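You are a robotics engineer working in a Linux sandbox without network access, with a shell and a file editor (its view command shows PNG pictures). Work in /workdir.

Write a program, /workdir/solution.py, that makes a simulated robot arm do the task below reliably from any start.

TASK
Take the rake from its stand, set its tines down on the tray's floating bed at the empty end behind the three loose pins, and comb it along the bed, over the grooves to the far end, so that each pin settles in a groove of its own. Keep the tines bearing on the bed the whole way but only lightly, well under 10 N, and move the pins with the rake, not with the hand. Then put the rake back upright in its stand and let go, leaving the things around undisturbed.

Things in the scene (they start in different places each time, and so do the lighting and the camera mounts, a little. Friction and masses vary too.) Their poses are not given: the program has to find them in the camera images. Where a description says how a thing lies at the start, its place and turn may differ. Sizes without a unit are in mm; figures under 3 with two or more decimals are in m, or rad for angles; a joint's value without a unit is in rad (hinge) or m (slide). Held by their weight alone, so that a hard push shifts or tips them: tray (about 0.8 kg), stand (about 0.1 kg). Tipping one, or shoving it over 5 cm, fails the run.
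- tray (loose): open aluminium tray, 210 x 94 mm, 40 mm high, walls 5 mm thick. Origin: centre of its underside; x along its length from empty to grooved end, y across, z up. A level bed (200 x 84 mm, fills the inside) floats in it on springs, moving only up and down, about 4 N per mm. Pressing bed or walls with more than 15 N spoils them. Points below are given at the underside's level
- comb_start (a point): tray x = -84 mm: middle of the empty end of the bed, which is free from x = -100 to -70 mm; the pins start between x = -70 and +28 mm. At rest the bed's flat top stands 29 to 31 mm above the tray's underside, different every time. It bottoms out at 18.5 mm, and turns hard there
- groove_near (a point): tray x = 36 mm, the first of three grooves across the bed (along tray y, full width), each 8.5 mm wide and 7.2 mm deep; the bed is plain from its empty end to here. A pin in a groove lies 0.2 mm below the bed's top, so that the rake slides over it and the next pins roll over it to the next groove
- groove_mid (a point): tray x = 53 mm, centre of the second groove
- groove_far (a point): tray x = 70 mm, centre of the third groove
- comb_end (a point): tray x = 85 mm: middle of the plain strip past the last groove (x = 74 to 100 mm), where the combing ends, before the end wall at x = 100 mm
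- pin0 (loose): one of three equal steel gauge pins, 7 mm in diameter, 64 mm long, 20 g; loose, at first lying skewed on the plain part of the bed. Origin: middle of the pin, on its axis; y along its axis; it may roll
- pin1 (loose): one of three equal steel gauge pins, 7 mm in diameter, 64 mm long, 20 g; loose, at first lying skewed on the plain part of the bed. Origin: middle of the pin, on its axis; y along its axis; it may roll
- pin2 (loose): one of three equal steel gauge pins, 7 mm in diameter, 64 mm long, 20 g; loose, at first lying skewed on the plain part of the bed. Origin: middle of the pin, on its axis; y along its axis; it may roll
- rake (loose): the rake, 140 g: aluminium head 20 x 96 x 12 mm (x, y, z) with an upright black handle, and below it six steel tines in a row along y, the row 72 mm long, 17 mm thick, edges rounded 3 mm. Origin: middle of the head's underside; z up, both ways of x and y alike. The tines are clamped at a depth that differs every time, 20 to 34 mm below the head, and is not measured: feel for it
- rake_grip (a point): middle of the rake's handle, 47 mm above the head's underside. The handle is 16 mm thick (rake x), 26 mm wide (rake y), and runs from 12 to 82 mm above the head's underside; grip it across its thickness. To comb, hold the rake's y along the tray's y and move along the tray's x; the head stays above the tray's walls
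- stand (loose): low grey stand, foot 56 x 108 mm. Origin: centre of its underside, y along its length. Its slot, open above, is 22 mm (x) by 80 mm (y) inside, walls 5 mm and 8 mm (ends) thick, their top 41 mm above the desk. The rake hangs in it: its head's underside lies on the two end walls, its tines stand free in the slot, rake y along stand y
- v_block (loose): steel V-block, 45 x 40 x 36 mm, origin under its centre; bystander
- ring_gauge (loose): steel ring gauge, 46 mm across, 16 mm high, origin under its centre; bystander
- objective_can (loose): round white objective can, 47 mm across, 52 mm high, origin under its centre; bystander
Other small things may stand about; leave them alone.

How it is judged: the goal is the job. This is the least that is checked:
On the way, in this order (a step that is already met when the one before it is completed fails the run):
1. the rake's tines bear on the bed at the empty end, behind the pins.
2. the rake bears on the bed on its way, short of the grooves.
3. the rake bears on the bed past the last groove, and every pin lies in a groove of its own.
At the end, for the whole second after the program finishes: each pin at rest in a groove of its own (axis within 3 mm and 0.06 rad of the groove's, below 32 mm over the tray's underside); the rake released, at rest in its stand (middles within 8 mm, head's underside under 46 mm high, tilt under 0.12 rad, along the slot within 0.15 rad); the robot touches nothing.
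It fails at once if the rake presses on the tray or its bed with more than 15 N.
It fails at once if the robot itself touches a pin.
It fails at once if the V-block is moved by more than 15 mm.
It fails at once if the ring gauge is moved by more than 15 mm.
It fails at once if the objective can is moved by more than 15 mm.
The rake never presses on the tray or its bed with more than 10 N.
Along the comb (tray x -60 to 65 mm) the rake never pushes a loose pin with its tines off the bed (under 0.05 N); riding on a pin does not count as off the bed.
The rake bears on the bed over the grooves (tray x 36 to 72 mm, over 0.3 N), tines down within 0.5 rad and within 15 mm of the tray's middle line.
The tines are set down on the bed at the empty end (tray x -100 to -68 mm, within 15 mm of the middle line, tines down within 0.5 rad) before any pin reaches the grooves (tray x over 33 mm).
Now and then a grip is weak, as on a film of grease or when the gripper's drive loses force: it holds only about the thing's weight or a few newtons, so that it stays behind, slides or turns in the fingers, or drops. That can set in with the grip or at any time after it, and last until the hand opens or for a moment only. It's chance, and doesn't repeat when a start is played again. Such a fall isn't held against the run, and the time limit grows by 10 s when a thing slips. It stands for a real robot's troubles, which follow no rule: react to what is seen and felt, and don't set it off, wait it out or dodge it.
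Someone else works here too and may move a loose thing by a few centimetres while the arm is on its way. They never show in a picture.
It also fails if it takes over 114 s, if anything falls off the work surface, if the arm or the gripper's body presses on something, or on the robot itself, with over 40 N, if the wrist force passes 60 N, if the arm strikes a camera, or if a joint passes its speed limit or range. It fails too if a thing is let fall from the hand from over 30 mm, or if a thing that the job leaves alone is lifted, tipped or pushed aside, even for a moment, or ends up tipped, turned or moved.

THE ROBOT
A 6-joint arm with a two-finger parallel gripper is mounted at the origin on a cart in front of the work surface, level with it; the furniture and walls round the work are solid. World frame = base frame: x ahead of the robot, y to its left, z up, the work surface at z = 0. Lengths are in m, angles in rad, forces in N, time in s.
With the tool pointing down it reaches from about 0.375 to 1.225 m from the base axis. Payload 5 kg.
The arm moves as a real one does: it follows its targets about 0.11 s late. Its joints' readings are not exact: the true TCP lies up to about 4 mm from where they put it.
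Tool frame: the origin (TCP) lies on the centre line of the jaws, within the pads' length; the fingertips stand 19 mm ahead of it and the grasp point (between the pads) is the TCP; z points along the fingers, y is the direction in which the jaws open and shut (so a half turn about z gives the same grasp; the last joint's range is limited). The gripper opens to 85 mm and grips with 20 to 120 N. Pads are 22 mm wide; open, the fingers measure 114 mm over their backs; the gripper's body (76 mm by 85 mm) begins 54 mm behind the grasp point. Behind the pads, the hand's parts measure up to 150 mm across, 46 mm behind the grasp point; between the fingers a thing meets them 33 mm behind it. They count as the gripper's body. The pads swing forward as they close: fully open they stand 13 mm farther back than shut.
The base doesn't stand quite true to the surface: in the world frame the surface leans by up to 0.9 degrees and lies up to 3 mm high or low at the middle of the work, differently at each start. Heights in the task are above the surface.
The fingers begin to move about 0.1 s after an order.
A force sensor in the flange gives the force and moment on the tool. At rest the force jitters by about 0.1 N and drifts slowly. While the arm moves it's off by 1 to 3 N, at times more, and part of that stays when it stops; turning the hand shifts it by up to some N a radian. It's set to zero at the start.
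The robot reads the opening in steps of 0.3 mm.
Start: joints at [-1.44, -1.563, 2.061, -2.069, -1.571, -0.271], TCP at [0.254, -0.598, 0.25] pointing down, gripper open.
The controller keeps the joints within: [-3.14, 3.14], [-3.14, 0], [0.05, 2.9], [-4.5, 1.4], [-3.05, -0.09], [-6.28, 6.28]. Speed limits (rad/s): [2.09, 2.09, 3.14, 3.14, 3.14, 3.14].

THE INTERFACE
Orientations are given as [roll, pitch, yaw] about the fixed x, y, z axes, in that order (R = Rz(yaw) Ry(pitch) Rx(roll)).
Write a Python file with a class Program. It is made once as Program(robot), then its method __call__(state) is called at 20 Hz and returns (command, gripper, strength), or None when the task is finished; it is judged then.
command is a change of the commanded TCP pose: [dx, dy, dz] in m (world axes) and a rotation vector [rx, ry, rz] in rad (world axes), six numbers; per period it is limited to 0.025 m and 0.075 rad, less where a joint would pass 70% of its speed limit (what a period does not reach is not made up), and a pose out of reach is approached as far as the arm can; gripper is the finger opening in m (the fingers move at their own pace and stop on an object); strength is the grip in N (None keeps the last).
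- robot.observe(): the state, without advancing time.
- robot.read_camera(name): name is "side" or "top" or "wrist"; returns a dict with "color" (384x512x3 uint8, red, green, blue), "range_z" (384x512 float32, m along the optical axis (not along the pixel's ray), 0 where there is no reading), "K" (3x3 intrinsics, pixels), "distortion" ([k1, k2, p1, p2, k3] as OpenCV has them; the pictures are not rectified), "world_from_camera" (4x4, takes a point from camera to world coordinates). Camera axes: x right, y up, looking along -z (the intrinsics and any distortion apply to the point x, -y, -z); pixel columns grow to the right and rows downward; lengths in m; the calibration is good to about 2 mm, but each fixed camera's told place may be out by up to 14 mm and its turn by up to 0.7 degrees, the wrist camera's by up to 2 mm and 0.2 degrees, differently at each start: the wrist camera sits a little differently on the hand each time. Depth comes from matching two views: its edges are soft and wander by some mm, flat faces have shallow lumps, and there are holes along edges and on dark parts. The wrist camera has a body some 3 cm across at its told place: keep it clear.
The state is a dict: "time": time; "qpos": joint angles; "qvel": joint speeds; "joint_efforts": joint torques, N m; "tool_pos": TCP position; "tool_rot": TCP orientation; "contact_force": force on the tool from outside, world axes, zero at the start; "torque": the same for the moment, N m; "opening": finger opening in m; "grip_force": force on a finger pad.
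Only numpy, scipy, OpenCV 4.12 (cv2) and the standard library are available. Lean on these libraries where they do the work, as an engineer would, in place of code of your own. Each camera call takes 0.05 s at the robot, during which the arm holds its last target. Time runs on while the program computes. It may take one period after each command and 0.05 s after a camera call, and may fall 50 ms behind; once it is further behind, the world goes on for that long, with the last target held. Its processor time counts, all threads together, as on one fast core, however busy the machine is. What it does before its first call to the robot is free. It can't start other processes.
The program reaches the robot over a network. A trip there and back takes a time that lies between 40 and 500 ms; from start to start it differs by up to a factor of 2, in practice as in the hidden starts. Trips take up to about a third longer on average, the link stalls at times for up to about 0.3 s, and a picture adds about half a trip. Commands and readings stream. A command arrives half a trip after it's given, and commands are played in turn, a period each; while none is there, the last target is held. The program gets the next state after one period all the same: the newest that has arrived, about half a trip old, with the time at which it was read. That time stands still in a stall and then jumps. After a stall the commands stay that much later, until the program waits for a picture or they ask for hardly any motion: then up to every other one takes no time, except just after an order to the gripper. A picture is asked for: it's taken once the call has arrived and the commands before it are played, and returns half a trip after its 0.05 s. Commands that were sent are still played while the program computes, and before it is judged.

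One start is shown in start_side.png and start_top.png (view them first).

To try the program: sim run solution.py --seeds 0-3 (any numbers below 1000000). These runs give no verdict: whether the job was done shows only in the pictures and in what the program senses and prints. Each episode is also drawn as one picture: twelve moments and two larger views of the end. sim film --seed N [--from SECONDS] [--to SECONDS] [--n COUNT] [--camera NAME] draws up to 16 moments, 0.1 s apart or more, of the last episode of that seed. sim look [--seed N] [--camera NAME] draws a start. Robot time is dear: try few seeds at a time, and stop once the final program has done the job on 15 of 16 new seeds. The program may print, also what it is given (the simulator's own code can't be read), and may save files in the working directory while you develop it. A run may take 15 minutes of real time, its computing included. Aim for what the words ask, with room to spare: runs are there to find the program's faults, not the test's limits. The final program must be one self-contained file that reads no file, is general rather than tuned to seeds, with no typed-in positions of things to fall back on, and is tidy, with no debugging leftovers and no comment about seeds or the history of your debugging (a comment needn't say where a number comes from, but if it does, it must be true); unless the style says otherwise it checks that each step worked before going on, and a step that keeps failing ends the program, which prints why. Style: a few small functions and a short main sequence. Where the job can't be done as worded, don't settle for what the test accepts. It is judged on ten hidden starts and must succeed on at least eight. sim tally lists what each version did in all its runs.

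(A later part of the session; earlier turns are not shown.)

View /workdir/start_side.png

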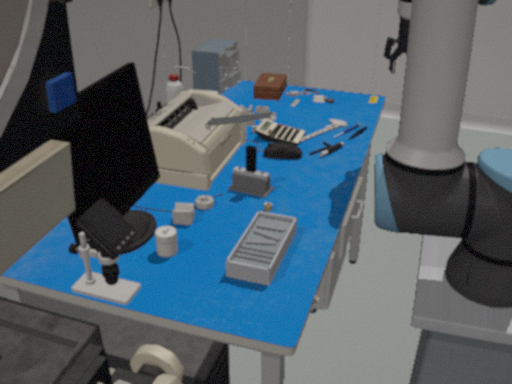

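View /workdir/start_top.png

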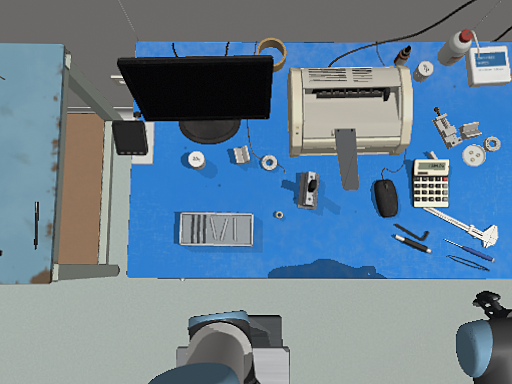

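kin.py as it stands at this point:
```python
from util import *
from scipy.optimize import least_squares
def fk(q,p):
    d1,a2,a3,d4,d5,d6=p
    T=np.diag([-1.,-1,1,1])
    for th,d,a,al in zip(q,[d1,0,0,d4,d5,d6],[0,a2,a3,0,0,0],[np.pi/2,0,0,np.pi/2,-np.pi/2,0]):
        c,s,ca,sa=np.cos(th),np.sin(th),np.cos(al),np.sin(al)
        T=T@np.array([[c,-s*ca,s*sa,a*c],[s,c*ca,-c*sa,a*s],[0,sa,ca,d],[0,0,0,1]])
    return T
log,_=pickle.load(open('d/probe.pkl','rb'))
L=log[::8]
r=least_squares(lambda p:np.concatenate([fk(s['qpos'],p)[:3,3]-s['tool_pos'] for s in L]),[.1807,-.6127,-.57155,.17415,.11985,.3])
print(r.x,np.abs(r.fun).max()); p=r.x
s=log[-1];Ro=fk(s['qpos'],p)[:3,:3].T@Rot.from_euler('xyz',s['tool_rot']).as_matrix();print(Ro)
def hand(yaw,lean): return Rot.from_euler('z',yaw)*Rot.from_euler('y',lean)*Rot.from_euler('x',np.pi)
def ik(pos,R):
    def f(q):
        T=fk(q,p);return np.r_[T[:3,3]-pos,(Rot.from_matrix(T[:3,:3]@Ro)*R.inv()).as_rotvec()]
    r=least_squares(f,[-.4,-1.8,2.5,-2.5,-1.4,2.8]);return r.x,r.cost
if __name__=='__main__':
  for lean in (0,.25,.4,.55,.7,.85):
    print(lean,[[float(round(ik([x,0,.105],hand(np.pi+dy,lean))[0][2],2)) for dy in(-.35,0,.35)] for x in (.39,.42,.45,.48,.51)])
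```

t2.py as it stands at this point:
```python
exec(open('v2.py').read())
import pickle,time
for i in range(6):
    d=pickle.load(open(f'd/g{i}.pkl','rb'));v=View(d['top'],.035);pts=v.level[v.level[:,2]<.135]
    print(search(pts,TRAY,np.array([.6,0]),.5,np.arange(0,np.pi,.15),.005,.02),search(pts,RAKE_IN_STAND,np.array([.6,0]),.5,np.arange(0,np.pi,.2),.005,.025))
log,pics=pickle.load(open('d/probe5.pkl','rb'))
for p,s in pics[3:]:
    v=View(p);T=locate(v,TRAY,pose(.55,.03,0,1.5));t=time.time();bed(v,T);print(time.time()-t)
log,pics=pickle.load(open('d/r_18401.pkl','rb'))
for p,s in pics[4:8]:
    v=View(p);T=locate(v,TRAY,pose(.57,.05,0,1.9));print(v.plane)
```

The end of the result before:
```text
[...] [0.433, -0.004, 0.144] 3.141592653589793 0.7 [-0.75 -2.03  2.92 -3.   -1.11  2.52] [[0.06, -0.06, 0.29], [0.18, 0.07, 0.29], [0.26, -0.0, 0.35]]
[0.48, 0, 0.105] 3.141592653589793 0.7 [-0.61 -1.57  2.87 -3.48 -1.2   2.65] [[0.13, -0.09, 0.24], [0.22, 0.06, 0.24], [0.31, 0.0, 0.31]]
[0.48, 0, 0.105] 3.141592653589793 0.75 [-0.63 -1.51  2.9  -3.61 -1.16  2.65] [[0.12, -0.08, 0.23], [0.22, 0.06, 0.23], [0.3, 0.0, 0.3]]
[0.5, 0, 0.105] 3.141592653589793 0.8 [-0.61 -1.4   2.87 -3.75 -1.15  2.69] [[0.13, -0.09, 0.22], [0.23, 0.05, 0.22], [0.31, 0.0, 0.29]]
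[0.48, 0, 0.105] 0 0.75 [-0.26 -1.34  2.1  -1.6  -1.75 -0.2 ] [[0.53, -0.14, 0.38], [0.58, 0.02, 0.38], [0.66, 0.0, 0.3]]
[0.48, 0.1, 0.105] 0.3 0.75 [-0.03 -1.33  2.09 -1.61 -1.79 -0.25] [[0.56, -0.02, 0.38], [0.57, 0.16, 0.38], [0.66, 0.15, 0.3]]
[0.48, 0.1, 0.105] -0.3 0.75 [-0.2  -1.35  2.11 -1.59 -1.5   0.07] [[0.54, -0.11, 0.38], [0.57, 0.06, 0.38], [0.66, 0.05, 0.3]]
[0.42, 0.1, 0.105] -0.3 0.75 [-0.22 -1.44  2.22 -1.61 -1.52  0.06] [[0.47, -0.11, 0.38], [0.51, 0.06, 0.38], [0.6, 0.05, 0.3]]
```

```bash
cd /workdir; cat > solution.py <<'E'
"""Take the rake from its stand, comb the three pins into their grooves, and put the rake back.

Things are found by fitting box models to depth pictures. Poses are 4x4 matrices.
Whatever moves the arm is a generator that yields one command a period.
"""
from collections import namedtuple
from types import SimpleNamespace

import cv2
import numpy as np
from numpy.linalg import inv, norm
from scipy.optimize import least_squares
from scipy.spatial.transform import Rotation

MM = 0.001
PERIOD = 0.05
TRIES = 4

# Shapes are lists of boxes: centre x, centre y, size x, size y, bottom, top.
TRAY = MM * np.array([
    (0, 44.5, 210, 5, 0, 40), (0, -44.5, 210, 5, 0, 40), (102.5, 0, 5, 94, 0, 40), (-102.5, 0, 5, 94, 0, 40),
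    (-34.1, 0, 131.8, 84, 0, 30), (44.5, 0, 8.5, 84, 0, 30), (61.5, 0, 8.5, 84, 0, 30),
    (87.1, 0, 25.8, 84, 0, 30), (0, 0, 200, 84, 0, 23)])
STAND = MM * np.array([
    (0, 0, 56, 108, 0, 4), (13.5, 0, 5, 96, 4, 41), (-13.5, 0, 5, 96, 4, 41),
    (0, 44, 32, 8, 4, 41), (0, -44, 32, 8, 4, 41)])
RAKE = MM * np.array([(0, 0, 20, 96, 0, 12), (0, 0, 16, 26, 12, 82)])
HAND = MM * np.array([(0, 0, 27, 75, -35, 19), (0, 0, 40, 150, -60, -30), (0, 0, 76, 85, -200, -54)])
SEAT = 41 * MM  # height of the head's underside in the stand
RAKE_IN_STAND = np.vstack([STAND, RAKE + [0, 0, 0, 0, SEAT, SEAT]])
OVERHEAD = 135 * MM  # whatever is seen above this height is no part of the job
GROOVES = MM * np.array([36, 53, 70])
BED_TOP = 30 * MM
BED_STIFFNESS = 4 / MM
LONGEST_TINES = 34 * MM
RAKE_WEIGHT = 1.4

USUAL_LEAN = 0.25  # the hand leans toward the robot, its camera on the robot's side
GRIP_FORCE = 80
PRESS = 4.5
COMB_SPEED = 12 * MM
COMB_START = (-86 * MM, 0)
COMB_END = (85 * MM, 0)

Pin = namedtuple("Pin", "angle near far")  # angle to the tray's x; the ends toward -x and +x


class Trouble(Exception):
    """The job cannot go on."""


# ---------------------------------------------------------------- geometry

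def pose(x=0.0, y=0.0, z=0.0, yaw=0.0, pitch=0.0, roll=0.0):
    T = np.eye(4)
    T[:3, :3] = Rotation.from_euler("xyz", [roll, pitch, yaw]).as_matrix()
    T[:3, 3] = x, y, z
    return T


def coordinates(T):
    """The arguments of pose(). The yaw's wrap keeps the last joint in range as the hand turns."""
    roll, pitch, yaw = Rotation.from_matrix(T[:3, :3]).as_euler("xyz")
    return np.r_[T[:3, 3], (yaw + 1.5 * np.pi) % (2 * np.pi) - 1.5 * np.pi, pitch, roll % (2 * np.pi)]


def apply(T, points):
    return points @ T[:3, :3].T + T[:3, 3]


def outward(T):
    """T or its half turn, whichever has y pointing away from the robot."""
    return T if T[:2, 1] @ T[:2, 3] > 0 else T @ pose(yaw=np.pi)


def grip_pose(lean):
    """The hand in the rake's frame, high enough on the handle for its top to clear the palm."""
    return pose(z=55 * MM, yaw=-np.pi / 2, pitch=lean, roll=np.pi)


def distance(shape, points):
    """Signed distance from each point to the shape."""
    centre = np.c_[shape[:, :2], shape[:, 4:].mean(axis=1)]
    half = np.c_[shape[:, 2:4], shape[:, 5] - shape[:, 4]] / 2
    d = np.abs(points[:, None] - centre) - half
    return (norm(np.maximum(d, 0), axis=2) + np.minimum(d.max(axis=2), 0)).min(axis=1)


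# ---------------------------------------------------------------- seeing

class View:
    """A depth picture as world points, and as `level` points whose z is the height over the desk."""

    def __init__(self, shot, desk_slack):
        depth = shot["range_z"]
        jump = cv2.morphologyEx(depth, cv2.MORPH_GRADIENT, np.ones((3, 3)))
        v, u = np.nonzero((depth > 0) & (jump < 0.06 * depth))
        pixels = np.c_[u, v].astype(np.float32)[:, None]
        rays = cv2.undistortPoints(pixels, np.array(shot["K"]), np.array(shot["distortion"]))[:, 0]
        rays = np.c_[rays[:, 0], -rays[:, 1], -np.ones(len(u))]
        self.points = apply(np.array(shot["world_from_camera"]), rays * depth[v, u, None])
        self.plane, sample = np.zeros(3), self.points[::23]
        for band in desk_slack * np.array([1, 0.6, 0.4, 0.25, 0.2]):
            on = sample[np.abs(sample[:, 2] - self.desk_z(sample)) < band]
            self.plane = np.linalg.lstsq(np.c_[on[:, :2], np.ones(len(on))], on[:, 2], rcond=None)[0]
        self.level = np.c_[self.points[:, :2], self.points[:, 2] - self.desk_z(self.points)]

    def desk_z(self, points):
        return points[..., :2] @ self.plane[:2] + self.plane[2]


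def search(points, shape, centre, reach, yaws, cell, tolerance):
    """Match the shape, with bare desk round it, against a height map. Gives x, y, yaw and a score."""
    half = (np.abs(shape[:, :2]) + shape[:, 2:4] / 2).max(axis=0) + 12 * MM
    n = int(norm(half) / cell)
    m = n + int(reach / cell)
    ij = np.round((points[:, :2] - centre) / cell).astype(int) + m
    inside = np.all((ij >= 0) & (ij <= 2 * m), axis=1)
    heights = np.full((2 * m + 1, 2 * m + 1), -np.inf)
    np.maximum.at(heights, tuple(ij[inside].T), points[inside, 2])
    levels = np.unique(np.r_[0, shape[:, 5]])
    matches = [np.where(np.isfinite(heights), np.maximum(1 - np.abs(heights - z) / tolerance, -1), -0.2)
               for z in levels]
    grid = np.stack(np.mgrid[-n:n + 1, -n:n + 1], axis=-1) * cell
    found = []
    for yaw in yaws:
        local = grid @ pose(yaw=yaw)[:2, :2]
        over = np.all(np.abs(local[:, :, None] - shape[:, :2]) <= shape[:, 2:4] / 2, axis=-1)
        top = np.where(np.all(np.abs(local) < half, axis=-1), (over * shape[:, 5]).max(axis=-1), -1)
        score = sum(cv2.matchTemplate(np.float32(match), np.float32(top == z), cv2.TM_CCORR) / max(np.sum(top == z), 1)
                    for z, match in zip(levels, matches)) / len(levels)
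        best = np.unravel_index(score.argmax(), score.shape)
        found.append((*(centre + (np.array(best) + n - m) * cell), yaw, score[best]))
    return max(found, key=lambda f: f[3])


def fit(points, shape, place, start):
    """Refine the numbers q for which the shape at place(q) meets the points. Gives q and the share that fit."""
    def misfit(q, p):
        return distance(shape, apply(inv(place(q)), p))

    points = points[norm(points - place(start)[:3, 3], axis=1) < 130 * MM]
    points = points[::len(points) // 12000 + 1]
    points = points[misfit(start, points) < 5 * MM]
    if len(points) < 100:
        return start, 0.0
    result = least_squares(misfit, start, args=(points[::len(points) // 2000 + 1],),
                           loss="soft_l1", f_scale=MM, x_scale="jac", xtol=1e-5, ftol=1e-4)
    return result.x, np.mean(np.abs(result.fun) < 1.5 * MM)


def survey(robot):
    """Rough poses of the tray and the stand, from the top camera."""
    for _ in range(TRIES):
        view = View(robot.read_camera("top"), 35 * MM)
        points = view.level[view.level[:, 2] < OVERHEAD]
        desk_middle = np.median(points[np.abs(points[:, 2]) < 5 * MM, :2], axis=0)
        tray, stand = (search(points, shape, desk_middle, 0.6, np.arange(0, np.pi, 0.15), 5 * MM, 22 * MM)
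                       for shape in (TRAY, RAKE_IN_STAND))
        print('DBG survey', np.round(tray, 3), np.round(stand, 3))
        if min(tray[3], stand[3]) > 0.1:
            return pose(*tray[:2], yaw=tray[2]), outward(pose(*stand[:2], yaw=stand[2]))
    raise Trouble("the top camera does not show both the tray and the rake in its stand")


def locate(view, shape, guess, either_way=False):
    """Pose of a thing that stands on the desk within some centimetres of the guess, or None."""
    points = view.level[view.level[:, 2] < shape[:, 5].max() + 5 * MM]
    yaws = coordinates(guess)[3] + np.linspace(-0.48, 0.48, 17)
    x, y, yaw, score = search(points, shape, guess[:2, 3], 80 * MM, yaws, 2.5 * MM, 8 * MM)
    fits = [fit(points[points[:, 2] > 8 * MM], shape, lambda q: pose(*q), np.array([x, y, 0, yaw + turn]))
            for turn in ((0, np.pi) if either_way else (0,))]
    q, share = max(fits, key=lambda f: f[1])
    print('DBG locate', len(shape), round(score, 2), (q * 1000).round(1).tolist(), [round(float(f[1]), 2) for f in fits])
    return pose(q[0], q[1], q[2] + view.desk_z(q), q[3]) if share > 0.8 and score > 0 else None


def measure_grip(view, hand, lean):
    """The hand's pose in the rake's frame, wherever the handle has slid or turned to, or None."""
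    ideal = grip_pose(lean)
    rake = hand @ inv(ideal)

    def place(q):
        return pose(q[0], q[1], q[2] + ideal[2, 3], roll=q[3]) @ pose(z=-ideal[2, 3])

    points = apply(inv(rake), view.points)
    points = points[norm(points - ideal[:3, 3], axis=1) < 115 * MM]
    strip = points[np.abs(points[:, 0]) < 5 * MM]
    strip = strip[::len(strip) // 300 + 1]
    starts = [np.array([0, y, z, roll]) for y in np.array([-5, 0, 5]) * MM
              for z in np.arange(-42, 16, 3) * MM for roll in np.arange(-0.48, 0.5, 0.08)]
    places = pose_stack(starts, ideal[2, 3])
    local = np.einsum("kji,knj->kni", places[:, :3, :3], strip - places[:, None, :3, 3])
    hits = (np.abs(distance(RAKE, local.reshape(-1, 3))) < 2.5 * MM).reshape(len(starts), -1).sum(axis=1)
    q, share = fit(points, RAKE, place, starts[hits.argmax()])
    print('DBG grip', (q * 1000).round(1).tolist(), round(share, 2), hits.max(), len(strip))
    return inv(place(q)) @ ideal if share > 0.7 else None


def pose_stack(starts, h):
    q = np.array(starts)
    T = np.tile(np.eye(4), (len(q), 1, 1))
    T[:, :3, :3] = Rotation.from_euler("x", q[:, 3:]).as_matrix()
    T[:, :3, 3] = q[:, :3] + [0, 0, h] - T[:, :3, 2] * h
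    return T


def find_pins(spots):
    """The pins that make up these raised spots of the bed, by voting for straight lines."""
    pins, angles = [], np.arange(0, np.pi, 0.03)
    while len(spots) > 40 and len(pins) < 3:
        across = spots @ [-np.sin(angles), np.cos(angles)] / MM + 110
        votes = np.array([np.convolve(np.histogram(a, 220, (0, 220))[0], np.ones(5), "same") for a in across.T])
        k, offset = np.unravel_index(votes.argmax(), votes.shape)
        aside = np.abs(across[:, k] - offset - 0.5) * MM
        on, spots = spots[aside < 3.5 * MM], spots[aside > 5 * MM]
        on = on[norm(on - np.median(on, axis=0), axis=1) < 40 * MM]
        if len(on) < 30:
            break
        middle = on.mean(axis=0)
        axis = np.linalg.svd(on - middle, full_matrices=False)[2][0]
        axis *= np.copysign(1, axis[0])
        near, far = np.percentile((on - middle) @ axis, [0.5, 99.5])
        if far - near > 35 * MM:
            pins.append(Pin(np.arctan2(axis[1], axis[0]), middle + near * axis, middle + far * axis))
    return pins


def read_bed(view, tray):
    """The pins that lie on top of the bed, and how many grooves are filled."""
    p = np.c_[apply(inv(tray), view.points)[:, :2], view.level[:, 2]]
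    p = p[np.all(np.abs(p - [0, 0, 32 * MM]) < np.array([95, 37.5, 13]) * MM, axis=1)]
    p[:, 2] -= np.median(p[p[:, 0] < 28 * MM, 2])
    floors = [p[(np.abs(p[:, 0] - x) < 1.5 * MM) & (np.abs(p[:, 1]) < 25 * MM), 2] for x in GROOVES]
    pins = find_pins(p[p[:, 2] > 3.2 * MM, :2])
    print('DBG bed', [(round(np.degrees(k.angle)), (k.near * 1000).round().tolist(), (k.far * 1000).round().tolist()) for k in pins], [round(float(np.median(z)) * 1000, 1) for z in floors])
    return pins, sum(len(z) > 10 and np.median(z) > -3.5 * MM for z in floors)


# ---------------------------------------------------------------- moving

class Arm:
    """The commanded pose of the hand, the latest readings, and the basic motions."""

    def __init__(self, robot):
        self.robot, self.forces, self.opening = robot, [], 85 * MM
        self.update(robot.observe())
        self.target = pose(*self.state["tool_pos"], *self.state["tool_rot"][::-1])

    def update(self, state):
        self.state = state
        self.forces.append(np.array(state["contact_force"]))

    def force(self, periods):
        return np.mean(self.forces[-periods:], axis=0)

    def height(self):
        return self.state["tool_pos"][2]

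    def step(self, T):
        turn = Rotation.from_matrix(T[:3, :3] @ self.target[:3, :3].T).as_rotvec()
        command, self.target = np.r_[T[:3, 3] - self.target[:3, 3], turn], T
        yield command, self.opening, GRIP_FORCE

    def wait(self, seconds):
        for _ in range(round(seconds / PERIOD)):
            yield from self.step(self.target)

    def move(self, goal, speed, corner=None):
        """Move smoothly, straight or in a curve that cuts the given corner."""
        a, b = coordinates(self.target), coordinates(goal)
        middle = (a + b) / 2
        if corner is not None:
            middle[:3] = corner
        seconds = 0.25 + max(norm(b[:3] - a[:3]) / speed, norm(b[3:] - a[3:]) / 0.8)
        for u in (1 - np.cos(np.linspace(0, np.pi, int(seconds / PERIOD) + 1)[1:])) / 2:
            yield from self.step(pose(*((1 - u) ** 2 * a + 2 * u * (1 - u) * middle + u ** 2 * b)))

    def settle(self):
        for _ in range(60):
            yield from self.step(self.target)
            if norm(self.state["tool_pos"] - self.target[:3, 3]) < 0.6 * MM and norm(self.state["qvel"]) < 0.01:
                return
        raise Trouble("the arm does not reach its target")

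    def fingers(self, opening):
        """Open or shut the fingers and wait until they stand still."""
        self.opening, readings = opening, []
        for _ in range(50):
            yield from self.step(self.target)
            readings.append(self.state["opening"])
            there = abs(readings[-1] - opening) < 2 * MM or (opening == 0 and self.state["grip_force"] > GRIP_FORCE / 2)
            if there and len(readings) > 4 and np.ptp(readings[-3:]) < 0.5 * MM:
                return

    def look(self):
        yield from self.settle()
        return View(self.robot.read_camera("wrist"), 12 * MM)

    def feel_down(self, depth, lead):
        """Go down until something pushes back; gives the force read before that, or None if nothing did.

        The target is never more than `lead` below the last reading, which bounds the force however late it is.
        """
        yield from self.settle()
        yield from self.wait(0.3)
        first, floor = len(self.forces) - 6, self.target[2, 3] - depth
        for _ in range(400):
            zero = np.median(self.forces[max(first, len(self.forces) - 50):max(first + 6, len(self.forces) - 8)], axis=0)
            if self.force(2)[2] - zero[2] > 1.6:
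                return zero
            if self.height() < floor + 0.2 * MM:
                break
            z = max(self.target[2, 3] - 0.2 * MM, self.height() - lead, floor)
            yield from self.step(pose(z=z - self.target[2, 3]) @ self.target)
        return None


# ---------------------------------------------------------------- the rake in the hand

def check_grip(arm, scene):
    """Look, and note how the rake now sits in the hand. Gives the view."""
    for _ in range(2):
        view = yield from arm.look()
        grip = measure_grip(view, arm.target, scene.lean) if arm.state["opening"] > 10 * MM else None
        print('DBG t', arm.state['time'], round(arm.state['opening'], 4), round(arm.state['grip_force'], 1))
        if grip is not None:
            scene.grip = grip
            return view
    raise Trouble("the rake has fallen from the hand")


def slipped(arm, scene):
    shift = grip_pose(scene.lean) @ inv(scene.grip)
    return abs(shift[2, 3]) > 2.5 * MM or abs(shift[2, 1]) > 0.035 or arm.state["grip_force"] < GRIP_FORCE / 2


def hover(arm, scene, name, shape, rake_at, speed):
    """Hold the rake at rake_at() and look again at the thing under it, until that stays put."""
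    for _ in range(TRIES):
        yield from arm.move(rake_at() @ scene.grip, speed)
        view = yield from check_grip(arm, scene)
        found = locate(view, shape, getattr(scene, name))
        if found is not None:
            setattr(scene, name, found)
            if np.abs(coordinates(rake_at() @ scene.grip) - coordinates(arm.target)) @ [1, 1, 1, 0.05, 0, 0] < 6 * MM:
                return
    raise Trouble(f"the {name} is not found under the rake")


def carry(arm, goal):
    """Go between stand and tray along the side nearer the robot, clear of what stands behind them."""
    near, far = sorted([arm.target[:3, 3], goal[:3, 3]], key=lambda p: p[0])
    yield from arm.move(goal, 0.16, corner=[near[0], far[1], max(near[2], far[2])])


# ---------------------------------------------------------------- at the stand

def clear_lean(scene):
    """The least lean at which the hand lifts the rake without meeting anything overhead."""
    for lean in np.arange(USUAL_LEAN, 0.81, 0.05):
        hands = [scene.stand @ pose(z=SEAT + lift) @ grip_pose(lean) for lift in (0, 20 * MM, 40 * MM)]
        room = min(distance(HAND, apply(inv(hand), scene.overhead)).min(initial=1) for hand in hands)
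        if room > 12 * MM:
            break
    print('DBG lean', lean, room)
    return lean


def before_stand(scene):
    """The rake's pose on its way in or out: above the stand, and out from under any overhang."""
    return scene.stand @ pose(y=-30 * MM - 0.1 * (scene.lean - USUAL_LEAN), z=SEAT + 46 * MM)


def find_rake(arm, scene):
    """Look down on the rake, and note what overhangs it."""
    for _ in range(TRIES):
        yield from arm.move(scene.stand @ pose(y=-10 * MM, z=205 * MM) @ grip_pose(USUAL_LEAN), 0.25)
        view = yield from arm.look()
        found = locate(view, RAKE_IN_STAND, scene.stand)
        if found is not None:
            scene.stand = found
            near = norm(view.points[:, :2] - found[:2, 3], axis=1) < 0.18
            scene.overhead = view.points[near & (view.level[:, 2] > OVERHEAD) & (view.level[:, 2] < 0.21)][::3]
            return
    raise Trouble("the wrist camera does not find the rake in its stand")


def reach_handle(arm, scene):
    """Bring the open fingers round the handle, looking again just short of it."""
    arm.opening = 50 * MM
    for _ in range(TRIES):
        scene.lean = clear_lean(scene)
        scene.grip, aimed_at = grip_pose(scene.lean), scene.stand
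        hand = scene.stand @ pose(z=SEAT) @ scene.grip
        behind = max(70 * MM, norm(arm.target[:3, 3] - hand[:3, 3]) * 0.9)
        yield from arm.move(hand @ pose(z=-70 * MM), 0.15, corner=(hand @ pose(z=-behind))[:3, 3])
        found = locate((yield from arm.look()), RAKE_IN_STAND, scene.stand)
        if found is not None:
            scene.stand = found
            if norm(found[:2, 3] - aimed_at[:2, 3]) < 6 * MM:
                yield from arm.move(found @ pose(z=SEAT) @ scene.grip, 0.08)
                return (yield from arm.settle())
    raise Trouble("the rake is not found standing still in its stand")


def lower_into_slot(arm, scene):
    """Feel the tines through the slot's mouth and the head onto the end walls. False if they catch."""
    def down_to(height, speed):
        now = (inv(scene.stand) @ arm.target @ inv(scene.grip))[2, 3]
        yield from arm.move(scene.stand @ pose(z=min(now, SEAT + height)) @ scene.grip, speed)
        return now - SEAT

    if (yield from down_to(scene.tines + 2 * MM, 0.03)) > scene.tines - 3 * MM:
        if (yield from arm.feel_down(6 * MM, 0.7 * MM)) is not None:
            return False
    yield from down_to(1.5 * MM, 0.03)
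    yield from arm.feel_down(3 * MM, 0.35 * MM)
    return True


def let_go(arm):
    yield from arm.fingers(50 * MM)
    yield from arm.move(arm.target @ pose(z=-70 * MM), 0.1)


def take_rake(arm, scene):
    """Grip the rake and lift it out; if it stays behind or slides, set it back and grip afresh."""
    for _ in range(TRIES):
        yield from reach_handle(arm, scene)
        yield from arm.fingers(0)
        yield from arm.move(pose(z=scene.tines + 4 * MM) @ arm.target, 0.04)
        try:
            yield from check_grip(arm, scene)
        except Trouble:
            print("the rake stayed behind; gripping again")
        else:
            if not slipped(arm, scene):
                return
            print("the rake slid in the fingers; gripping again")
            yield from lower_into_slot(arm, scene)
        yield from let_go(arm)
    raise Trouble("the rake keeps slipping as it is lifted")


def put_back(arm, scene):
    """Hang the rake in its stand, let go, and see that it is there."""
    yield from hover(arm, scene, "stand", STAND, lambda: before_stand(scene), 0.1)
    for _ in range(TRIES):
        yield from hover(arm, scene, "stand", STAND, lambda: scene.stand @ pose(z=SEAT + scene.tines + 5 * MM), 0.08)
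        if not (yield from lower_into_slot(arm, scene)):
            continue
        yield from let_go(arm)
        view = yield from arm.look()
        offset, share = fit(view.points, RAKE, lambda q: scene.stand @ pose(*q), np.array([0, 0, SEAT]))
        print('DBG seated', (offset * 1000).round(1), share)
        if share > 0.6 and norm(offset[:2]) < 6 * MM and abs(offset[2] - SEAT) < 3 * MM:
            return
        yield from take_rake(arm, scene)
    raise Trouble("the rake does not go back into its stand")


# ---------------------------------------------------------------- at the tray

def over_tray(scene, xy, height):
    """The rake's pose across the tray, its head's underside at this height."""
    return outward(scene.tray @ pose(*xy, height)) @ pose(yaw=scene.half_turn)


def lookout(scene):
    """The hand's pose from which its camera sees the whole bed past the rake."""
    return over_tray(scene, (-100 * MM, 0), 118 * MM) @ grip_pose(USUAL_LEAN)


def too_near(scene):
    """Whether the elbow cannot fold enough to comb with the hand leaning toward the robot."""
    radius = min(norm(over_tray(scene, xy, 0)[:2, 3]) for xy in (COMB_START, (0, 0), COMB_END))
    return scene.lean > 0.38 + 3.4 * (radius - 0.39)


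def inspect(arm, scene, first=False):
    """Locate the tray from the lookout. Gives the loose pins and the number of filled grooves."""
    for _ in range(TRIES):
        aimed_at = lookout(scene)
        yield from arm.move(aimed_at, 0.15)
        view = yield from check_grip(arm, scene)
        found = locate(view, TRAY, scene.tray, either_way=first)
        if found is not None:
            scene.tray = found
            if norm(lookout(scene)[:2, 3] - aimed_at[:2, 3]) < 30 * MM:
                return read_bed(view, found)
    raise Trouble("the wrist camera does not find the tray")


def regrip(arm, scene, xy):
    """Let the rake stand on the bed between the fingers and grip it afresh. Gives the force read off the bed."""
    for _ in range(TRIES):
        print("the rake slid in the fingers; gripping again")
        yield from arm.fingers(28 * MM)
        scene.grip = grip_pose(scene.lean)
        yield from arm.move(over_tray(scene, xy, BED_TOP + scene.tines) @ scene.grip, 0.03)
        yield from arm.settle()
        yield from arm.wait(0.25)
        zero = arm.force(5) - [0, 0, RAKE_WEIGHT]
        yield from arm.fingers(0)
        yield from check_grip(arm, scene)
        if arm.state["grip_force"] > GRIP_FORCE / 2:
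            return zero
    raise Trouble("the fingers keep failing to grip the rake")


def set_down(arm, scene, xy):
    """Feel for the bed, which also tells the tines' depth. Gives the force read off the bed."""
    yield from hover(arm, scene, "tray", TRAY, lambda: over_tray(scene, xy, BED_TOP + scene.tines + 20 * MM), 0.1)
    yield from arm.move(over_tray(scene, xy, BED_TOP + scene.tines + 6 * MM) @ scene.grip, 0.03)
    zero = yield from arm.feel_down(26 * MM, 1.1 * MM)
    if zero is None:
        raise Trouble("the tines do not find the bed")
    lag = arm.height() + (arm.force(1) - zero)[2] / BED_STIFFNESS - arm.target[2, 3]
    scene.tines = (inv(scene.tray) @ arm.target @ inv(scene.grip))[2, 3] + lag - BED_TOP
    print('DBG touch', arm.state['time'], scene.tines)
    if slipped(arm, scene):
        return (yield from regrip(arm, scene, xy))
    return zero


def lift_off(arm, scene, xy):
    """Raise the tines above the walls; if the rake stays behind, grip it afresh where it stands."""
    for _ in range(TRIES):
        bed = over_tray(scene, xy, BED_TOP + scene.tines)
        yield from arm.move(bed @ pose(z=17 * MM) @ scene.grip, 0.04)
        before = scene.grip
        yield from check_grip(arm, scene)
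        if norm(scene.grip[:3, 3] - before[:3, 3]) < 2.5 * MM and arm.state["grip_force"] > GRIP_FORCE / 2:
            return
        yield from arm.move(bed @ pose(z=1 * MM) @ scene.grip, 0.02)
        yield from regrip(arm, scene, xy)
    raise Trouble("the rake keeps slipping as it is lifted off the bed")


def stroke(arm, scene, corners):
    """Set the tines down and draw them through these points of the tray, bearing lightly on the bed."""
    path = np.vstack([np.linspace(a, b, int(norm(np.subtract(b, a)) / (COMB_SPEED * PERIOD)) + 2)[1:]
                      for a, b in zip(corners, corners[1:])])
    path = np.vstack([[corners[0]] * 10, path, [corners[-1]] * 10])
    zero = yield from set_down(arm, scene, corners[0])
    levels = []  # the hand's height at which the tines would just touch the bed
    F = []
    for i, xy in enumerate(path):
        level = arm.height() + (arm.force(1) - zero)[2] / BED_STIFFNESS
        levels.append(levels[-1] + 0.08 * (level - levels[-1]) if levels else level)
        hand = over_tray(scene, xy, 0) @ scene.grip
        hand[2, 3] = levels[-1] - PRESS / BED_STIFFNESS
        yield from arm.step(hand)
        load = arm.force(3) - zero
        F.append(load)
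        if norm(load[:2]) > 5.5 or load[2] > 8:
            print("the rake is blocked; backing off")
            xy = path[max(i - 14, 0)]
            yield from arm.move(over_tray(scene, xy, BED_TOP + scene.tines) @ scene.grip, 0.03)
            break
        if max(levels[-40:]) - levels[-1] > 1.2 * MM or arm.state["grip_force"] < GRIP_FORCE / 2:
            zero, levels = (yield from regrip(arm, scene, xy)), []
    print('DBG stroke', arm.state['time'], np.min(F[15:], 0).round(1), np.mean(F, 0).round(1), np.max(F, 0).round(1))
    yield from lift_off(arm, scene, xy)


def lies_lengthwise(pin):
    """Whether a comb would drive this pin over the grooves end first."""
    return abs(pin.angle) < (1.1 if pin.far[0] > 33 * MM else 0.6) and pin.far[0] > 15 * MM


def turning_path(pin):
    """Push the pin back off the grooves by its far end, so that it swings across like a reversed trailer.

    Sideways nudges, as wide as the walls allow, start the swing to whichever side gets it further.
    """
    def nudges(side):
        return int(np.clip((34 * MM - side * pin.far[1]) // (7 * MM), 0, 5))

    side = max((1, -1), key=lambda s: s * pin.angle + 0.14 * nudges(s))
    x, y = min(pin.far[0] + 14 * MM, 88.5 * MM), 3.5 * MM * side
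    corners = [(x, 0)]
    x = pin.far[0] + 9 * MM
    for _ in range(nudges(side)):
        corners += [(min(x + 3 * MM, corners[0][0]), -y), (x, -y), (x - 7 * MM, y), (x - 4 * MM, y)]
        x -= 7 * MM
    end = min(15 * MM, x - 10 * MM)
    return corners + [(x - 5 * MM, y / 2), (end, y / 2), (end + 5 * MM, 0)]


def comb_pins(arm, scene):
    """Comb until every groove holds a pin. Gives the reason if that fails."""
    pins, filled = yield from inspect(arm, scene, first=True)
    scene.half_turn = np.pi * too_near(scene)
    if scene.half_turn:
        yield from arm.move(lookout(scene), 0.15)
    for attempt in range(TRIES):
        if any(pin.near[0] < -75 * MM or pin.near[0] > 74 * MM for pin in pins):
            return "a pin lies at an end of the bed, where the tines cannot get behind it"
        lengthwise = [pin for pin in pins if lies_lengthwise(pin)]
        if lengthwise and attempt == 0:  # learn the tines' depth where the bed is free
            yield from set_down(arm, scene, COMB_START)
            yield from lift_off(arm, scene, COMB_START)
        yield from stroke(arm, scene, turning_path(lengthwise[0]) if lengthwise else [COMB_START, COMB_END])
        pins, filled = yield from inspect(arm, scene)
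        if filled == 3 and not pins:
            return None
    return f"only {filled} of the grooves hold a pin"


def job(arm):
    tray, stand = survey(arm.robot)
    scene = SimpleNamespace(tray=tray, stand=stand, tines=LONGEST_TINES, half_turn=0.0)
    yield from find_rake(arm, scene)
    yield from take_rake(arm, scene)
    yield from arm.move(before_stand(scene) @ scene.grip, 0.1)
    yield from carry(arm, lookout(scene))
    failure = yield from comb_pins(arm, scene)
    scene.half_turn = 0.0
    yield from arm.move(lookout(scene), 0.15)
    yield from carry(arm, before_stand(scene) @ scene.grip)
    yield from put_back(arm, scene)
    if failure:
        raise Trouble(failure)
    print("done: three pins in their grooves, the rake back in its stand")


class Program:
    def __init__(self, robot):
        self.arm = Arm(robot)
        self.commands = job(self.arm)

    def __call__(self, state):
        self.arm.update(state)
        try:
            return next(self.commands, None)
        except Trouble as trouble:
            print("stopped:", trouble)
            return None
E
cat > t4.py <<'E'
exec(open('solution.py').read())
import pickle,time
class R:
    def read_camera(s,n): return d['top']
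for i in range(6):
    d=pickle.load(open(f'd/g{i}.pkl','rb'));t=time.time();survey(R());print(time.time()-t)
for f,lean in (('d/r_18401.pkl',.9),('d/r_63231.pkl',.25)):
  log,pics=pickle.load(open(f,'rb'))
  for p,s in pics[3:6]:
    t=time.time();v=View(p,.012);t1=time.time();h=pose(*s['tool_pos'],*s['tool_rot'][::-1]);measure_grip(v,h,lean);print(t1-t,time.time()-t1)
    measure_grip(v,h@inv(grip_pose(lean))@pose(0,.002,.02+.055,roll=.2)@pose(z=-.055)@grip_pose(lean),lean)
E
python3 t4.py
```

```text
DBG survey [0.492 0.112 1.2   0.614] [ 0.482 -0.293  1.5    0.444]
0.20205974578857422
DBG survey [0.566 0.055 1.95  0.618] [ 0.486 -0.245  1.35   0.47 ]
0.19280576705932617
DBG survey [ 0.536 -0.015  1.35   0.606] [ 0.561 -0.22   1.35   0.51 ]
0.19619274139404297
DBG survey [0.447 0.061 1.65  0.615] [ 0.502 -0.269  1.5    0.491]
0.196197509765625
DBG survey [ 0.581 -0.058  1.35   0.638] [ 0.481 -0.348  1.65   0.569]
0.2061758041381836
DBG survey [0.538 0.03  1.35  0.599] [ 0.578 -0.345  1.2    0.294]
0.1959846019744873
DBG grip [0.0, 0.0, -0.0, 0.0] 0.87 179 298
0.03366899490356445 0.11669659614562988
DBG grip [0.6, -5.6, -19.9, -211.3] 0.89 196 296
DBG grip [0.0, 0.0, -0.0, 0.0] 0.87 207 292
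0.019161701202392578 0.08363771438598633
DBG grip [0.8, -5.6, -20.0, -210.9] 0.9 205 292
DBG grip [0.0, 0.0, -0.0, 0.0] 0.86 208 292
0.01910400390625 0.0832359790802002
DBG grip [0.8, -5.6, -20.0, -209.7] 0.9 208 292
DBG grip [0.0, 0.0, 0.0, 0.0] 0.85 224 295
0.01986551284790039 0.08453083038330078
DBG grip [0.3, -5.5, -19.1, -205.2] 0.87 231 299
DBG grip [0.0, 0.0, 0.0, 0.0] 0.82 226 292
0.018251419067382812 0.08324384689331055
DBG grip [0.3, -5.5, -19.0, -202.3] 0.85 220 292
DBG grip [0.0, 0.0, 0.0, 0.0] 0.84 200 284
0.02081131935119629 0.0818185806274414
DBG grip [0.1, -5.5, -19.0, -200.4] 0.86 213 280
```

```bash
cd /workdir; python3 - <<'E'
s=open('solution.py').read()
a=s.index('def measure_grip');b=s.index('def find_pins')
s=s[:a]+'''def measure_grip(view, hand, lean):
    """The hand's pose in the rake's frame, wherever the handle has slid or turned to, or None."""
    ideal = grip_pose(lean)

    def place(q):
        return pose(z=GRIP_HEIGHT, roll=q[3]) @ pose(q[0], q[1], q[2] - GRIP_HEIGHT)

    points = apply(ideal @ inv(hand), view.points)
    points = points[norm(points - ideal[:3, 3], axis=1) < 115 * MM]
    strip = points[np.abs(points[:, 0]) < 5 * MM]
    strip = strip[::len(strip) // 300 + 1]
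    shifts = MM * np.array([(0, y, z) for y in (-5, 0, 5) for z in range(-42, 16, 3)])
    starts = []
    for roll in np.linspace(-0.48, 0.48, 13):
        local = apply(inv(place([0, 0, 0, roll])), strip) - shifts[:, None]
        hits = (np.abs(distance(RAKE, local.reshape(-1, 3))) < 2.5 * MM).reshape(len(shifts), -1).sum(axis=1)
        starts.append((hits.max(), *shifts[hits.argmax()], roll))
    q, share = fit(points, RAKE, place, np.array(max(starts)[1:]))
    print('DBG grip', (q * 1000).round(1).tolist(), round(share, 2), max(starts)[0], len(strip))
    return inv(place(q)) @ ideal if share > 0.7 else None


'''+s[b:]
s=s.replace('''    def misfit(q, p):
        return distance(shape, apply(inv(place(q)), p))
''','''    def misfit(change, p):
        return distance(shape, apply(inv(place(start + change)), p))
''').replace("misfit(start, points) < 5","misfit(0, points) < 5").replace("least_squares(misfit, start, args","least_squares(misfit, np.zeros(len(start)), args").replace("return result.x, np.mean","return start + result.x, np.mean")
s=s.replace('''    """The hand in the rake's frame, high enough on the handle for its top to clear the palm."""
    return pose(z=55 * MM,''','''    """The hand in the rake's frame."""
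    return pose(z=GRIP_HEIGHT,''').replace("GRIP_FORCE = 80\n","GRIP_HEIGHT = 55 * MM  # high enough for the handle's top to clear the palm\nGRIP_FORCE = 80\n")
open('solution.py','w').write(s)
E
python3 t4.py | grep grip; cat solution.py wrap.txt > dev.py; sim run dev.py --seeds 3,5 || sim run dev.py --seeds 3
```

```text
DBG grip [0.6, 0.5, -0.6, -8.5] 0.88 179 298
DBG grip [0.6, -1.2, -20.7, -211.5] 0.89 198 296
DBG grip [0.7, 0.5, -0.7, -9.8] 0.89 207 292
DBG grip [0.8, -1.2, -20.7, -211.3] 0.9 207 292
DBG grip [0.7, 0.5, -0.7, -9.1] 0.88 208 292
DBG grip [0.8, -1.3, -20.7, -209.6] 0.9 208 292
DBG grip [0.4, 0.3, 0.3, -1.6] 0.85 224 295
DBG grip [0.3, -1.5, -19.8, -204.5] 0.86 237 299
DBG grip [0.3, 0.3, 0.4, 0.6] 0.83 226 292
DBG grip [0.3, -1.7, -19.6, -201.2] 0.85 227 292
DBG grip [0.2, 0.3, 0.4, -0.3] 0.86 200 284
DBG grip [0.1, -1.7, -19.7, -200.1] 0.86 215 280
seed 3: ran (88.3 s, 2.83 s of it while the program computed)
  peaks (forces smoothed over 0.04 s; joint_speed as a share of its limit): {'wrist_N': 3.56, 'joint_speed': 0.44}
  printed:
    DBG survey [0.447 0.061 1.65  0.615] [ 0.502 -0.269  1.5    0.491]
    DBG locate 7 0.5 [501.6, -255.0, -0.3, -1707.3] [0.92]
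    DBG lean 0.25 0.051637999046052846
    DBG locate 7 0.52 [501.5, -257.2, -0.2, -1739.2] [0.96]
    DBG grip [0.0, -0.5, -0.4, 12.8] 0.84 203 292
    DBG t 9.975 0.015 77.8
    DBG grip [0.1, -0.5, -0.3, 14.7] 0.84 223 287
    DBG t 13.125 0.015 77.9
    DBG locate 9 0.47 [447.0, 79.3, 0.4, -4657.4] [0.94, 0.8]
    DBG bed [(-7, [12.0, 15.0], [71.0, 8.0]), (-89, [-22.0, 29.0], [-21.0, -36.0]), (77, [-61.0, -32.0], [-46.0, 31.0])] [-6.0, -5.7, -4.9]
    DBG grip [0.2, -0.5, -0.3, 14.7] 0.85 207 287
    DBG t 15.1667 0.015 78.0
    DBG locate 9 0.42 [446.8, 79.0, 0.5, -4657.2] [0.95]
    DBG touch 21.1167 0.02973094320232403
    DBG grip [0.2, -0.6, -0.2, 14.5] 0.84 205 287
    DBG t 22.2667 0.015 78.0
    DBG grip [0.1, -0.5, -0.2, 16.1] 0.83 197 286
    DBG t 25.1083 0.015 78.0
    DBG locate 9 0.4 [445.1, 78.6, 0.5, -4659.7] [0.94]
    DBG touch 29.2083 0.031203601700281323
    DBG stroke 43.4167 [-1.7 -0.7  2.6] [-0.2  0.8  3.6] [1.3 1.9 4.5]
    DBG grip [0.2, -0.6, -0.3, 14.3] 0.84 205 292
    DBG t 44.525 0.015 78.2
    DBG grip [0.2, -0.5, -0.3, 16.9] 0.83 222 282
    DBG t 46.4917 0.015 78.0
    DBG locate 9 0.51 [446.8, 79.3, 0.5, -4656.6] [0.94]
    DBG bed [(-52, [-31.0, 33.0], [8.0, -17.0]), (-89, [-37.0, 28.0], [-36.0, -36.0]), (77, [-61.0, -31.0], [-46.0, 31.0])] [-6.9, -6.7, -6.5]
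    DBG grip [0.3, -0.5, -0.3, 14.6] 0.85 209 299
    DBG t 48.275 0.015 78.0
    DBG locate 9 0.44 [446.8, 79.0, 0.5, -4655.9] [0.96]
    DBG touch 53.2667 0.029763165004180886
    DBG stroke 68.55 [-0.7 -1.9  3. ] [-0.  -1.3  3.6] [0.7 0.2 4.3]
    DBG grip [0.1, -0.6, -0.2, 16.9] 0.83 196 286
    DBG t 69.7333 0.015 77.9
    DBG grip [0.1, -0.6, -0.2, 16.2] 0.85 223 290
    DBG t 72.1417 0.015 77.9
    DBG locate 9 0.42 [446.8, 79.6, 0.4, -4657.4] [0.92]
    DBG bed [] [-0.5, -0.7, -0.5]
    DBG grip [0.4, -0.6, -0.2, 18.0] 0.84 210 290
    DBG t 75.1667 0.015 77.9
    DBG locate 5 0.3 [501.9, -257.3, -0.1, -1744.2] [0.99]
    DBG grip [0.2, -0.6, -0.2, 16.4] 0.84 211 298
    DBG t 76.775 0.015 77.9
    DBG locate 5 0.42 [502.1, -257.2, -0.2, -1750.2] [0.99]
    DBG seated [-1.  -0.4 40.7] 0.7794871794871795
    done: three pins in their grooves, the rake back in its stand
    d/r_75833.pkl
seed 5: stopped at 10.81 s: the arm or the gripper's body pressed on something with over 40 N (gripper body on printer_c3) (10.81 s, 0.47 s of it while the program computed)
  peaks (forces smoothed over 0.04 s; joint_speed as a share of its limit): {'wrist_N': 41.89, 'joint_speed': 0.51}
  printed:
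    DBG survey [0.538 0.03  1.35  0.599] [ 0.578 -0.345  1.2    0.294]
    DBG locate 7 0.5 [583.0, -338.9, 0.1, -1919.1] [0.92]
    DBG lean 0.7999999999999998 -0.0056817927869311155
    DBG locate 7 0.48 [584.3, -341.0, -0.0, -1921.1] [0.96]
seed 3 drawn, picture: /workdir/pics/film_13_3.png
seed 5 drawn, picture: /workdir/pics/film_13_5.png
2 run
```

```bash
cd /workdir; sim film --seed 5 --from 8.6 --to 10.8 --n 12
```

View /workdir/pics/film_13_5.png

View /workdir/pics/part_2_5.png

```text
picture: /workdir/pics/part_2_5.png
```

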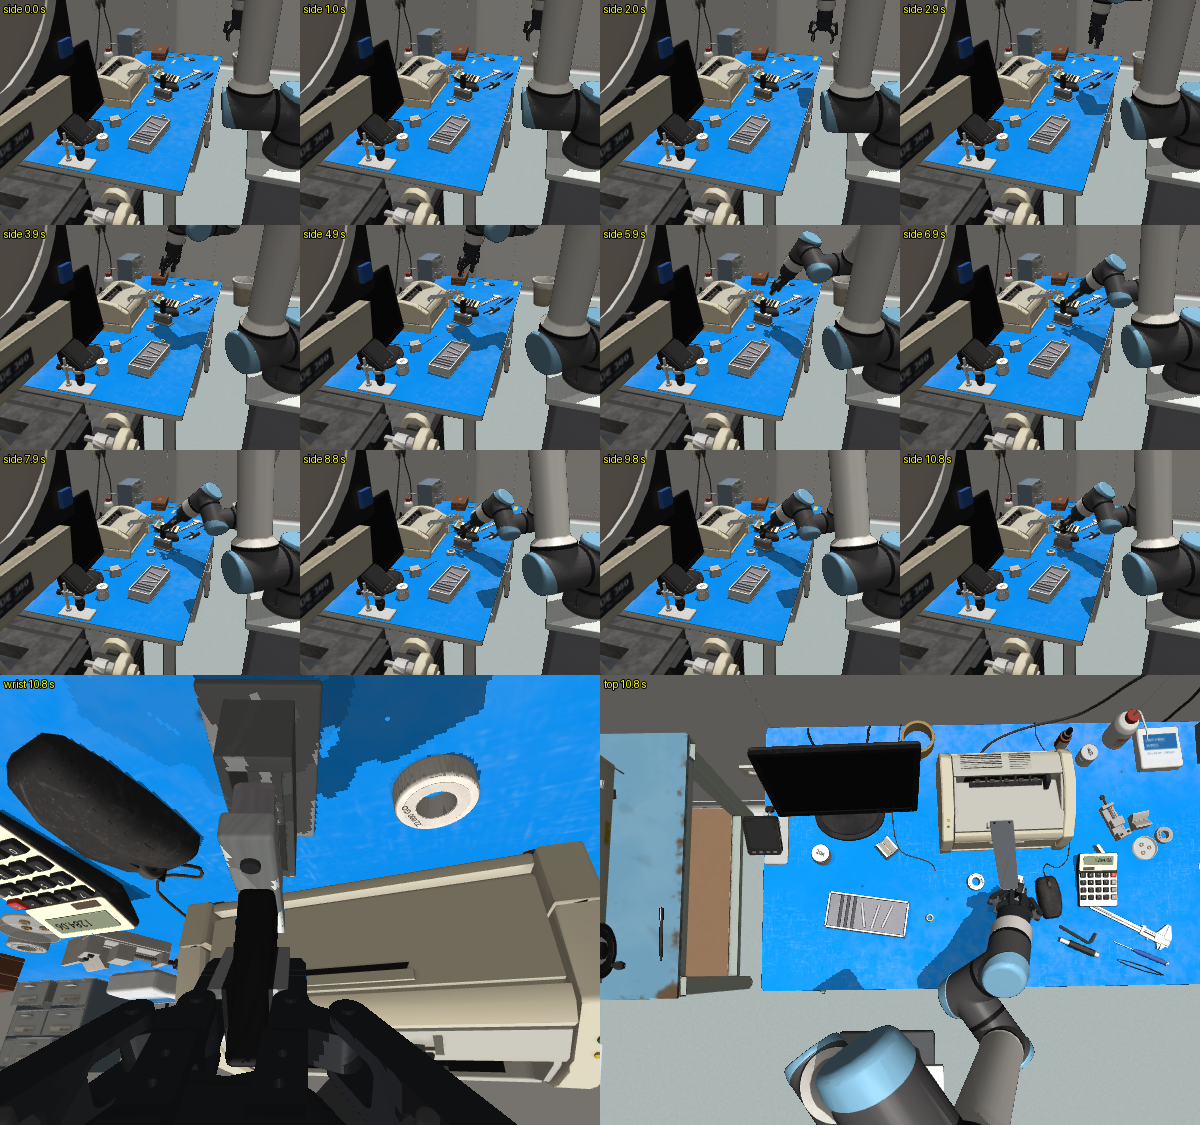

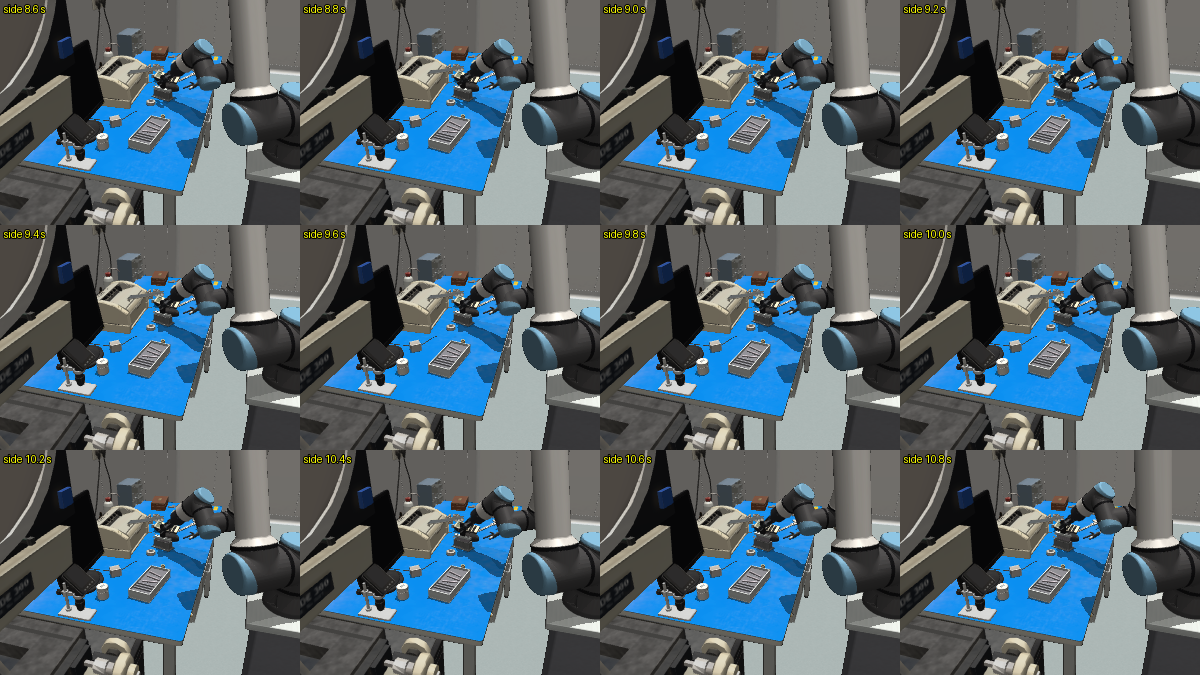

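```bash
cd /workdir; python3 - <<'E'
s=open('solution.py').read()
a=s.index('def clear_lean');b=s.index('def find_rake')
s=s[:a]+'''def in_slot(scene, rise):
    """The rake's pose with its tines raised this far in the slot; it tips toward the robot as it rises, if need be."""
    roll = scene.tipping * rise
    tips = pose(y=5 * MM * roll, z=SEAT - scene.tines + rise + TINE_ROW / 2 * np.sin(roll), roll=roll)
    return scene.stand @ tips @ pose(z=scene.tines)


def choose_lean(scene):
    """Choose the least lean and tipping that bring hand and rake out clear of anything overhead."""
    def room(choice):
        scene.lean, scene.tipping = choice
        rakes = [in_slot(scene, rise) for rise in np.linspace(0, 40 * MM, 6)]
        gaps = [distance(shape, apply(inv(rake @ offset), scene.overhead)).min(initial=10 * MM)
                for rake in rakes for shape, offset in ((RAKE, np.eye(4)), (HAND, grip_pose(scene.lean)))]
        return min(gaps)

    upright = [(lean, 0) for lean in (USUAL_LEAN, 0.35, 0.45)]
    tipped = [(lean, 0.01 / MM) for lean in (USUAL_LEAN, 0.35, 0.45, 0.55, 0.65, 0.75)]
    best = max(upright + tipped, key=room)
    print('DBG lean', best, room(best), len(scene.overhead))
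    scene.lean, scene.tipping = best


def before_stand(scene):
    """The rake's pose on its way in or out: above the stand, and out from under any overhang."""
    return scene.stand @ pose(y=(-80 if scene.tipping else -30) * MM, z=SEAT + 48 * MM)


'''+s[b:]
s=s.replace('''            scene.overhead = view.points[near & (view.level[:, 2] > OVERHEAD) & (view.level[:, 2] < 0.21)][::3]
''','''            tops = view.points[near & (view.level[:, 2] > OVERHEAD) & (view.level[:, 2] < 0.21)][::6]
            scene.overhead = np.vstack([tops, tops - [0, 0, 12 * MM]])  # its underside is not seen
''').replace("scene.lean = clear_lean(scene)","choose_lean(scene)")
s=s.replace("RAKE_WEIGHT = 1.4","TINE_ROW = 72 * MM\nRAKE_WEIGHT = 1.4")
a=s.index('    def down_to');b=s.index('def let_go')
s=s[:a]+'''    lowest = apply(inv(scene.stand) @ arm.target @ inv(scene.grip), np.array([0, -TINE_ROW / 2, -scene.tines]))
    if lowest[2] > SEAT - 3 * MM:
        yield from arm.move(in_slot(scene, scene.tines + 2 * MM) @ scene.grip, 0.03)
        if (yield from arm.feel_down(6 * MM, 0.7 * MM)) is not None:
            return False
    yield from arm.move(in_slot(scene, 1.5 * MM) @ scene.grip, 0.03)
    yield from arm.feel_down(3 * MM, 0.35 * MM)
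    return True


'''+s[b:]
s=s.replace("arm.move(pose(z=scene.tines + 4 * MM) @ arm.target, 0.04)","arm.move(in_slot(scene, scene.tines + 4 * MM) @ scene.grip, 0.04)")
s=s.replace("lambda: scene.stand @ pose(z=SEAT + scene.tines + 5 * MM)","lambda: in_slot(scene, scene.tines + 5 * MM)")
open('solution.py','w').write(s)
E
cat > t5.py <<'E'
from kin import fk,p as dh,Ro,Rot
exec(open('solution.py').read())
import pickle,time
log,pics=pickle.load(open('d/probe5.pkl','rb'))
view=View(pics[0][0],.012)
def ik(T):
    def f(q):
        F=fk(q,dh);return np.r_[F[:3,3]-T[:3,3],(Rot.from_matrix(F[:3,:3]@Ro@T[:3,:3].T)).as_rotvec()]
    return least_squares(f,[-.9,-1.4,2.5,-3.2,-1.2,2.5]).x.round(2)
for x,y,yaw in [(.583,-.34,-1.92),(.583,-.31,-1.57),(.6,-.31,-1.57),(.565,-.31,-1.3),(.55,-.31,-1.57),(.53,-.31,-1.57),(.583,-.25,-1.25),(.59,-.22,-1.9),(.59,-.19,-1.25)]:
    S=pose(x,y,-.007,yaw)
    near = norm(view.points[:, :2] - S[:2, 3], axis=1) < 0.18
    tops = view.points[near & (view.level[:, 2] > OVERHEAD) & (view.level[:, 2] < 0.21)][::6]
    sc=SimpleNamespace(stand=S,tines=.034,overhead=np.vstack([tops,tops-[0,0,.012]]))
    print(x,y,end=' ');t=time.time();choose_lean(sc);g=grip_pose(sc.lean)
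    print('   ',round(time.time()-t,2),ik(in_slot(sc,.039)@g),ik(before_stand(sc)@g))
E
python3 t5.py
```

```text
[ 0.181 -0.613 -0.571  0.174  0.12   0.271] 1.0076203760256419e-11
[[ 0.  1. -0.]
 [-1.  0. -0.]
 [-0.  0.  1.]]
0.583 -0.34 DBG lean (0.75, 10.0) -0.004045766289882145 1342
    0.05 [-1.1  -1.07  2.63 -4.15 -0.91  2.77] [-1.07 -1.48  2.65 -3.35 -1.1   2.57]
0.583 -0.31 DBG lean (0.75, 10.0) 0.006140793441367899 1326
    0.04 [-1.21 -1.16  2.63 -3.7  -0.56  2.31] [-1.17 -1.54  2.6  -2.98 -0.89  2.09]
0.6 -0.31 DBG lean (0.75, 10.0) -0.006297913385567809 1456
    0.05 [-1.17 -1.14  2.6  -3.74 -0.58  2.37] [-1.14 -1.51  2.58 -3.01 -0.9   2.13]
0.565 -0.31 DBG lean (0.65, 10.0) 0.01 1146
    0.04 [-1.25 -1.39  2.55 -2.81 -0.53  1.67] [-1.21 -1.58  2.48 -2.55 -0.92  1.69]
0.55 -0.31 DBG lean (0.45, 0) 0.01 1046
    0.04 [-0.96 -1.51  2.42 -2.76 -1.21  2.24] [-1.01 -1.57  2.46 -2.71 -1.19  2.18]
0.53 -0.31 DBG lean (0.25, 0) 0.01 936
    0.03 [-0.91 -1.53  2.36 -2.56 -1.37  2.25] [-0.95 -1.59  2.39 -2.52 -1.37  2.2 ]
0.583 -0.25 DBG lean (0.75, 10.0) -0.0034530642928860752 1248
    0.04 [-1.2  -1.34  2.61 -2.95 -0.43  1.7 ] [-1.17 -1.59  2.55 -2.61 -0.82  1.68]
0.59 -0.22 DBG lean (0.25, 10.0) 0.01 1218
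    0.04 [-0.78 -1.51  2.6  -3.26 -1.31  2.77] [-0.73 -1.66  2.48 -2.63 -1.47  2.75]
0.59 -0.19 DBG lean (0.25, 0) 0.01 1088
    0.04 [-0.69 -1.52  2.34 -2.53 -1.36  2.14] [-0.74 -1.57  2.37 -2.49 -1.35  2.09]
```

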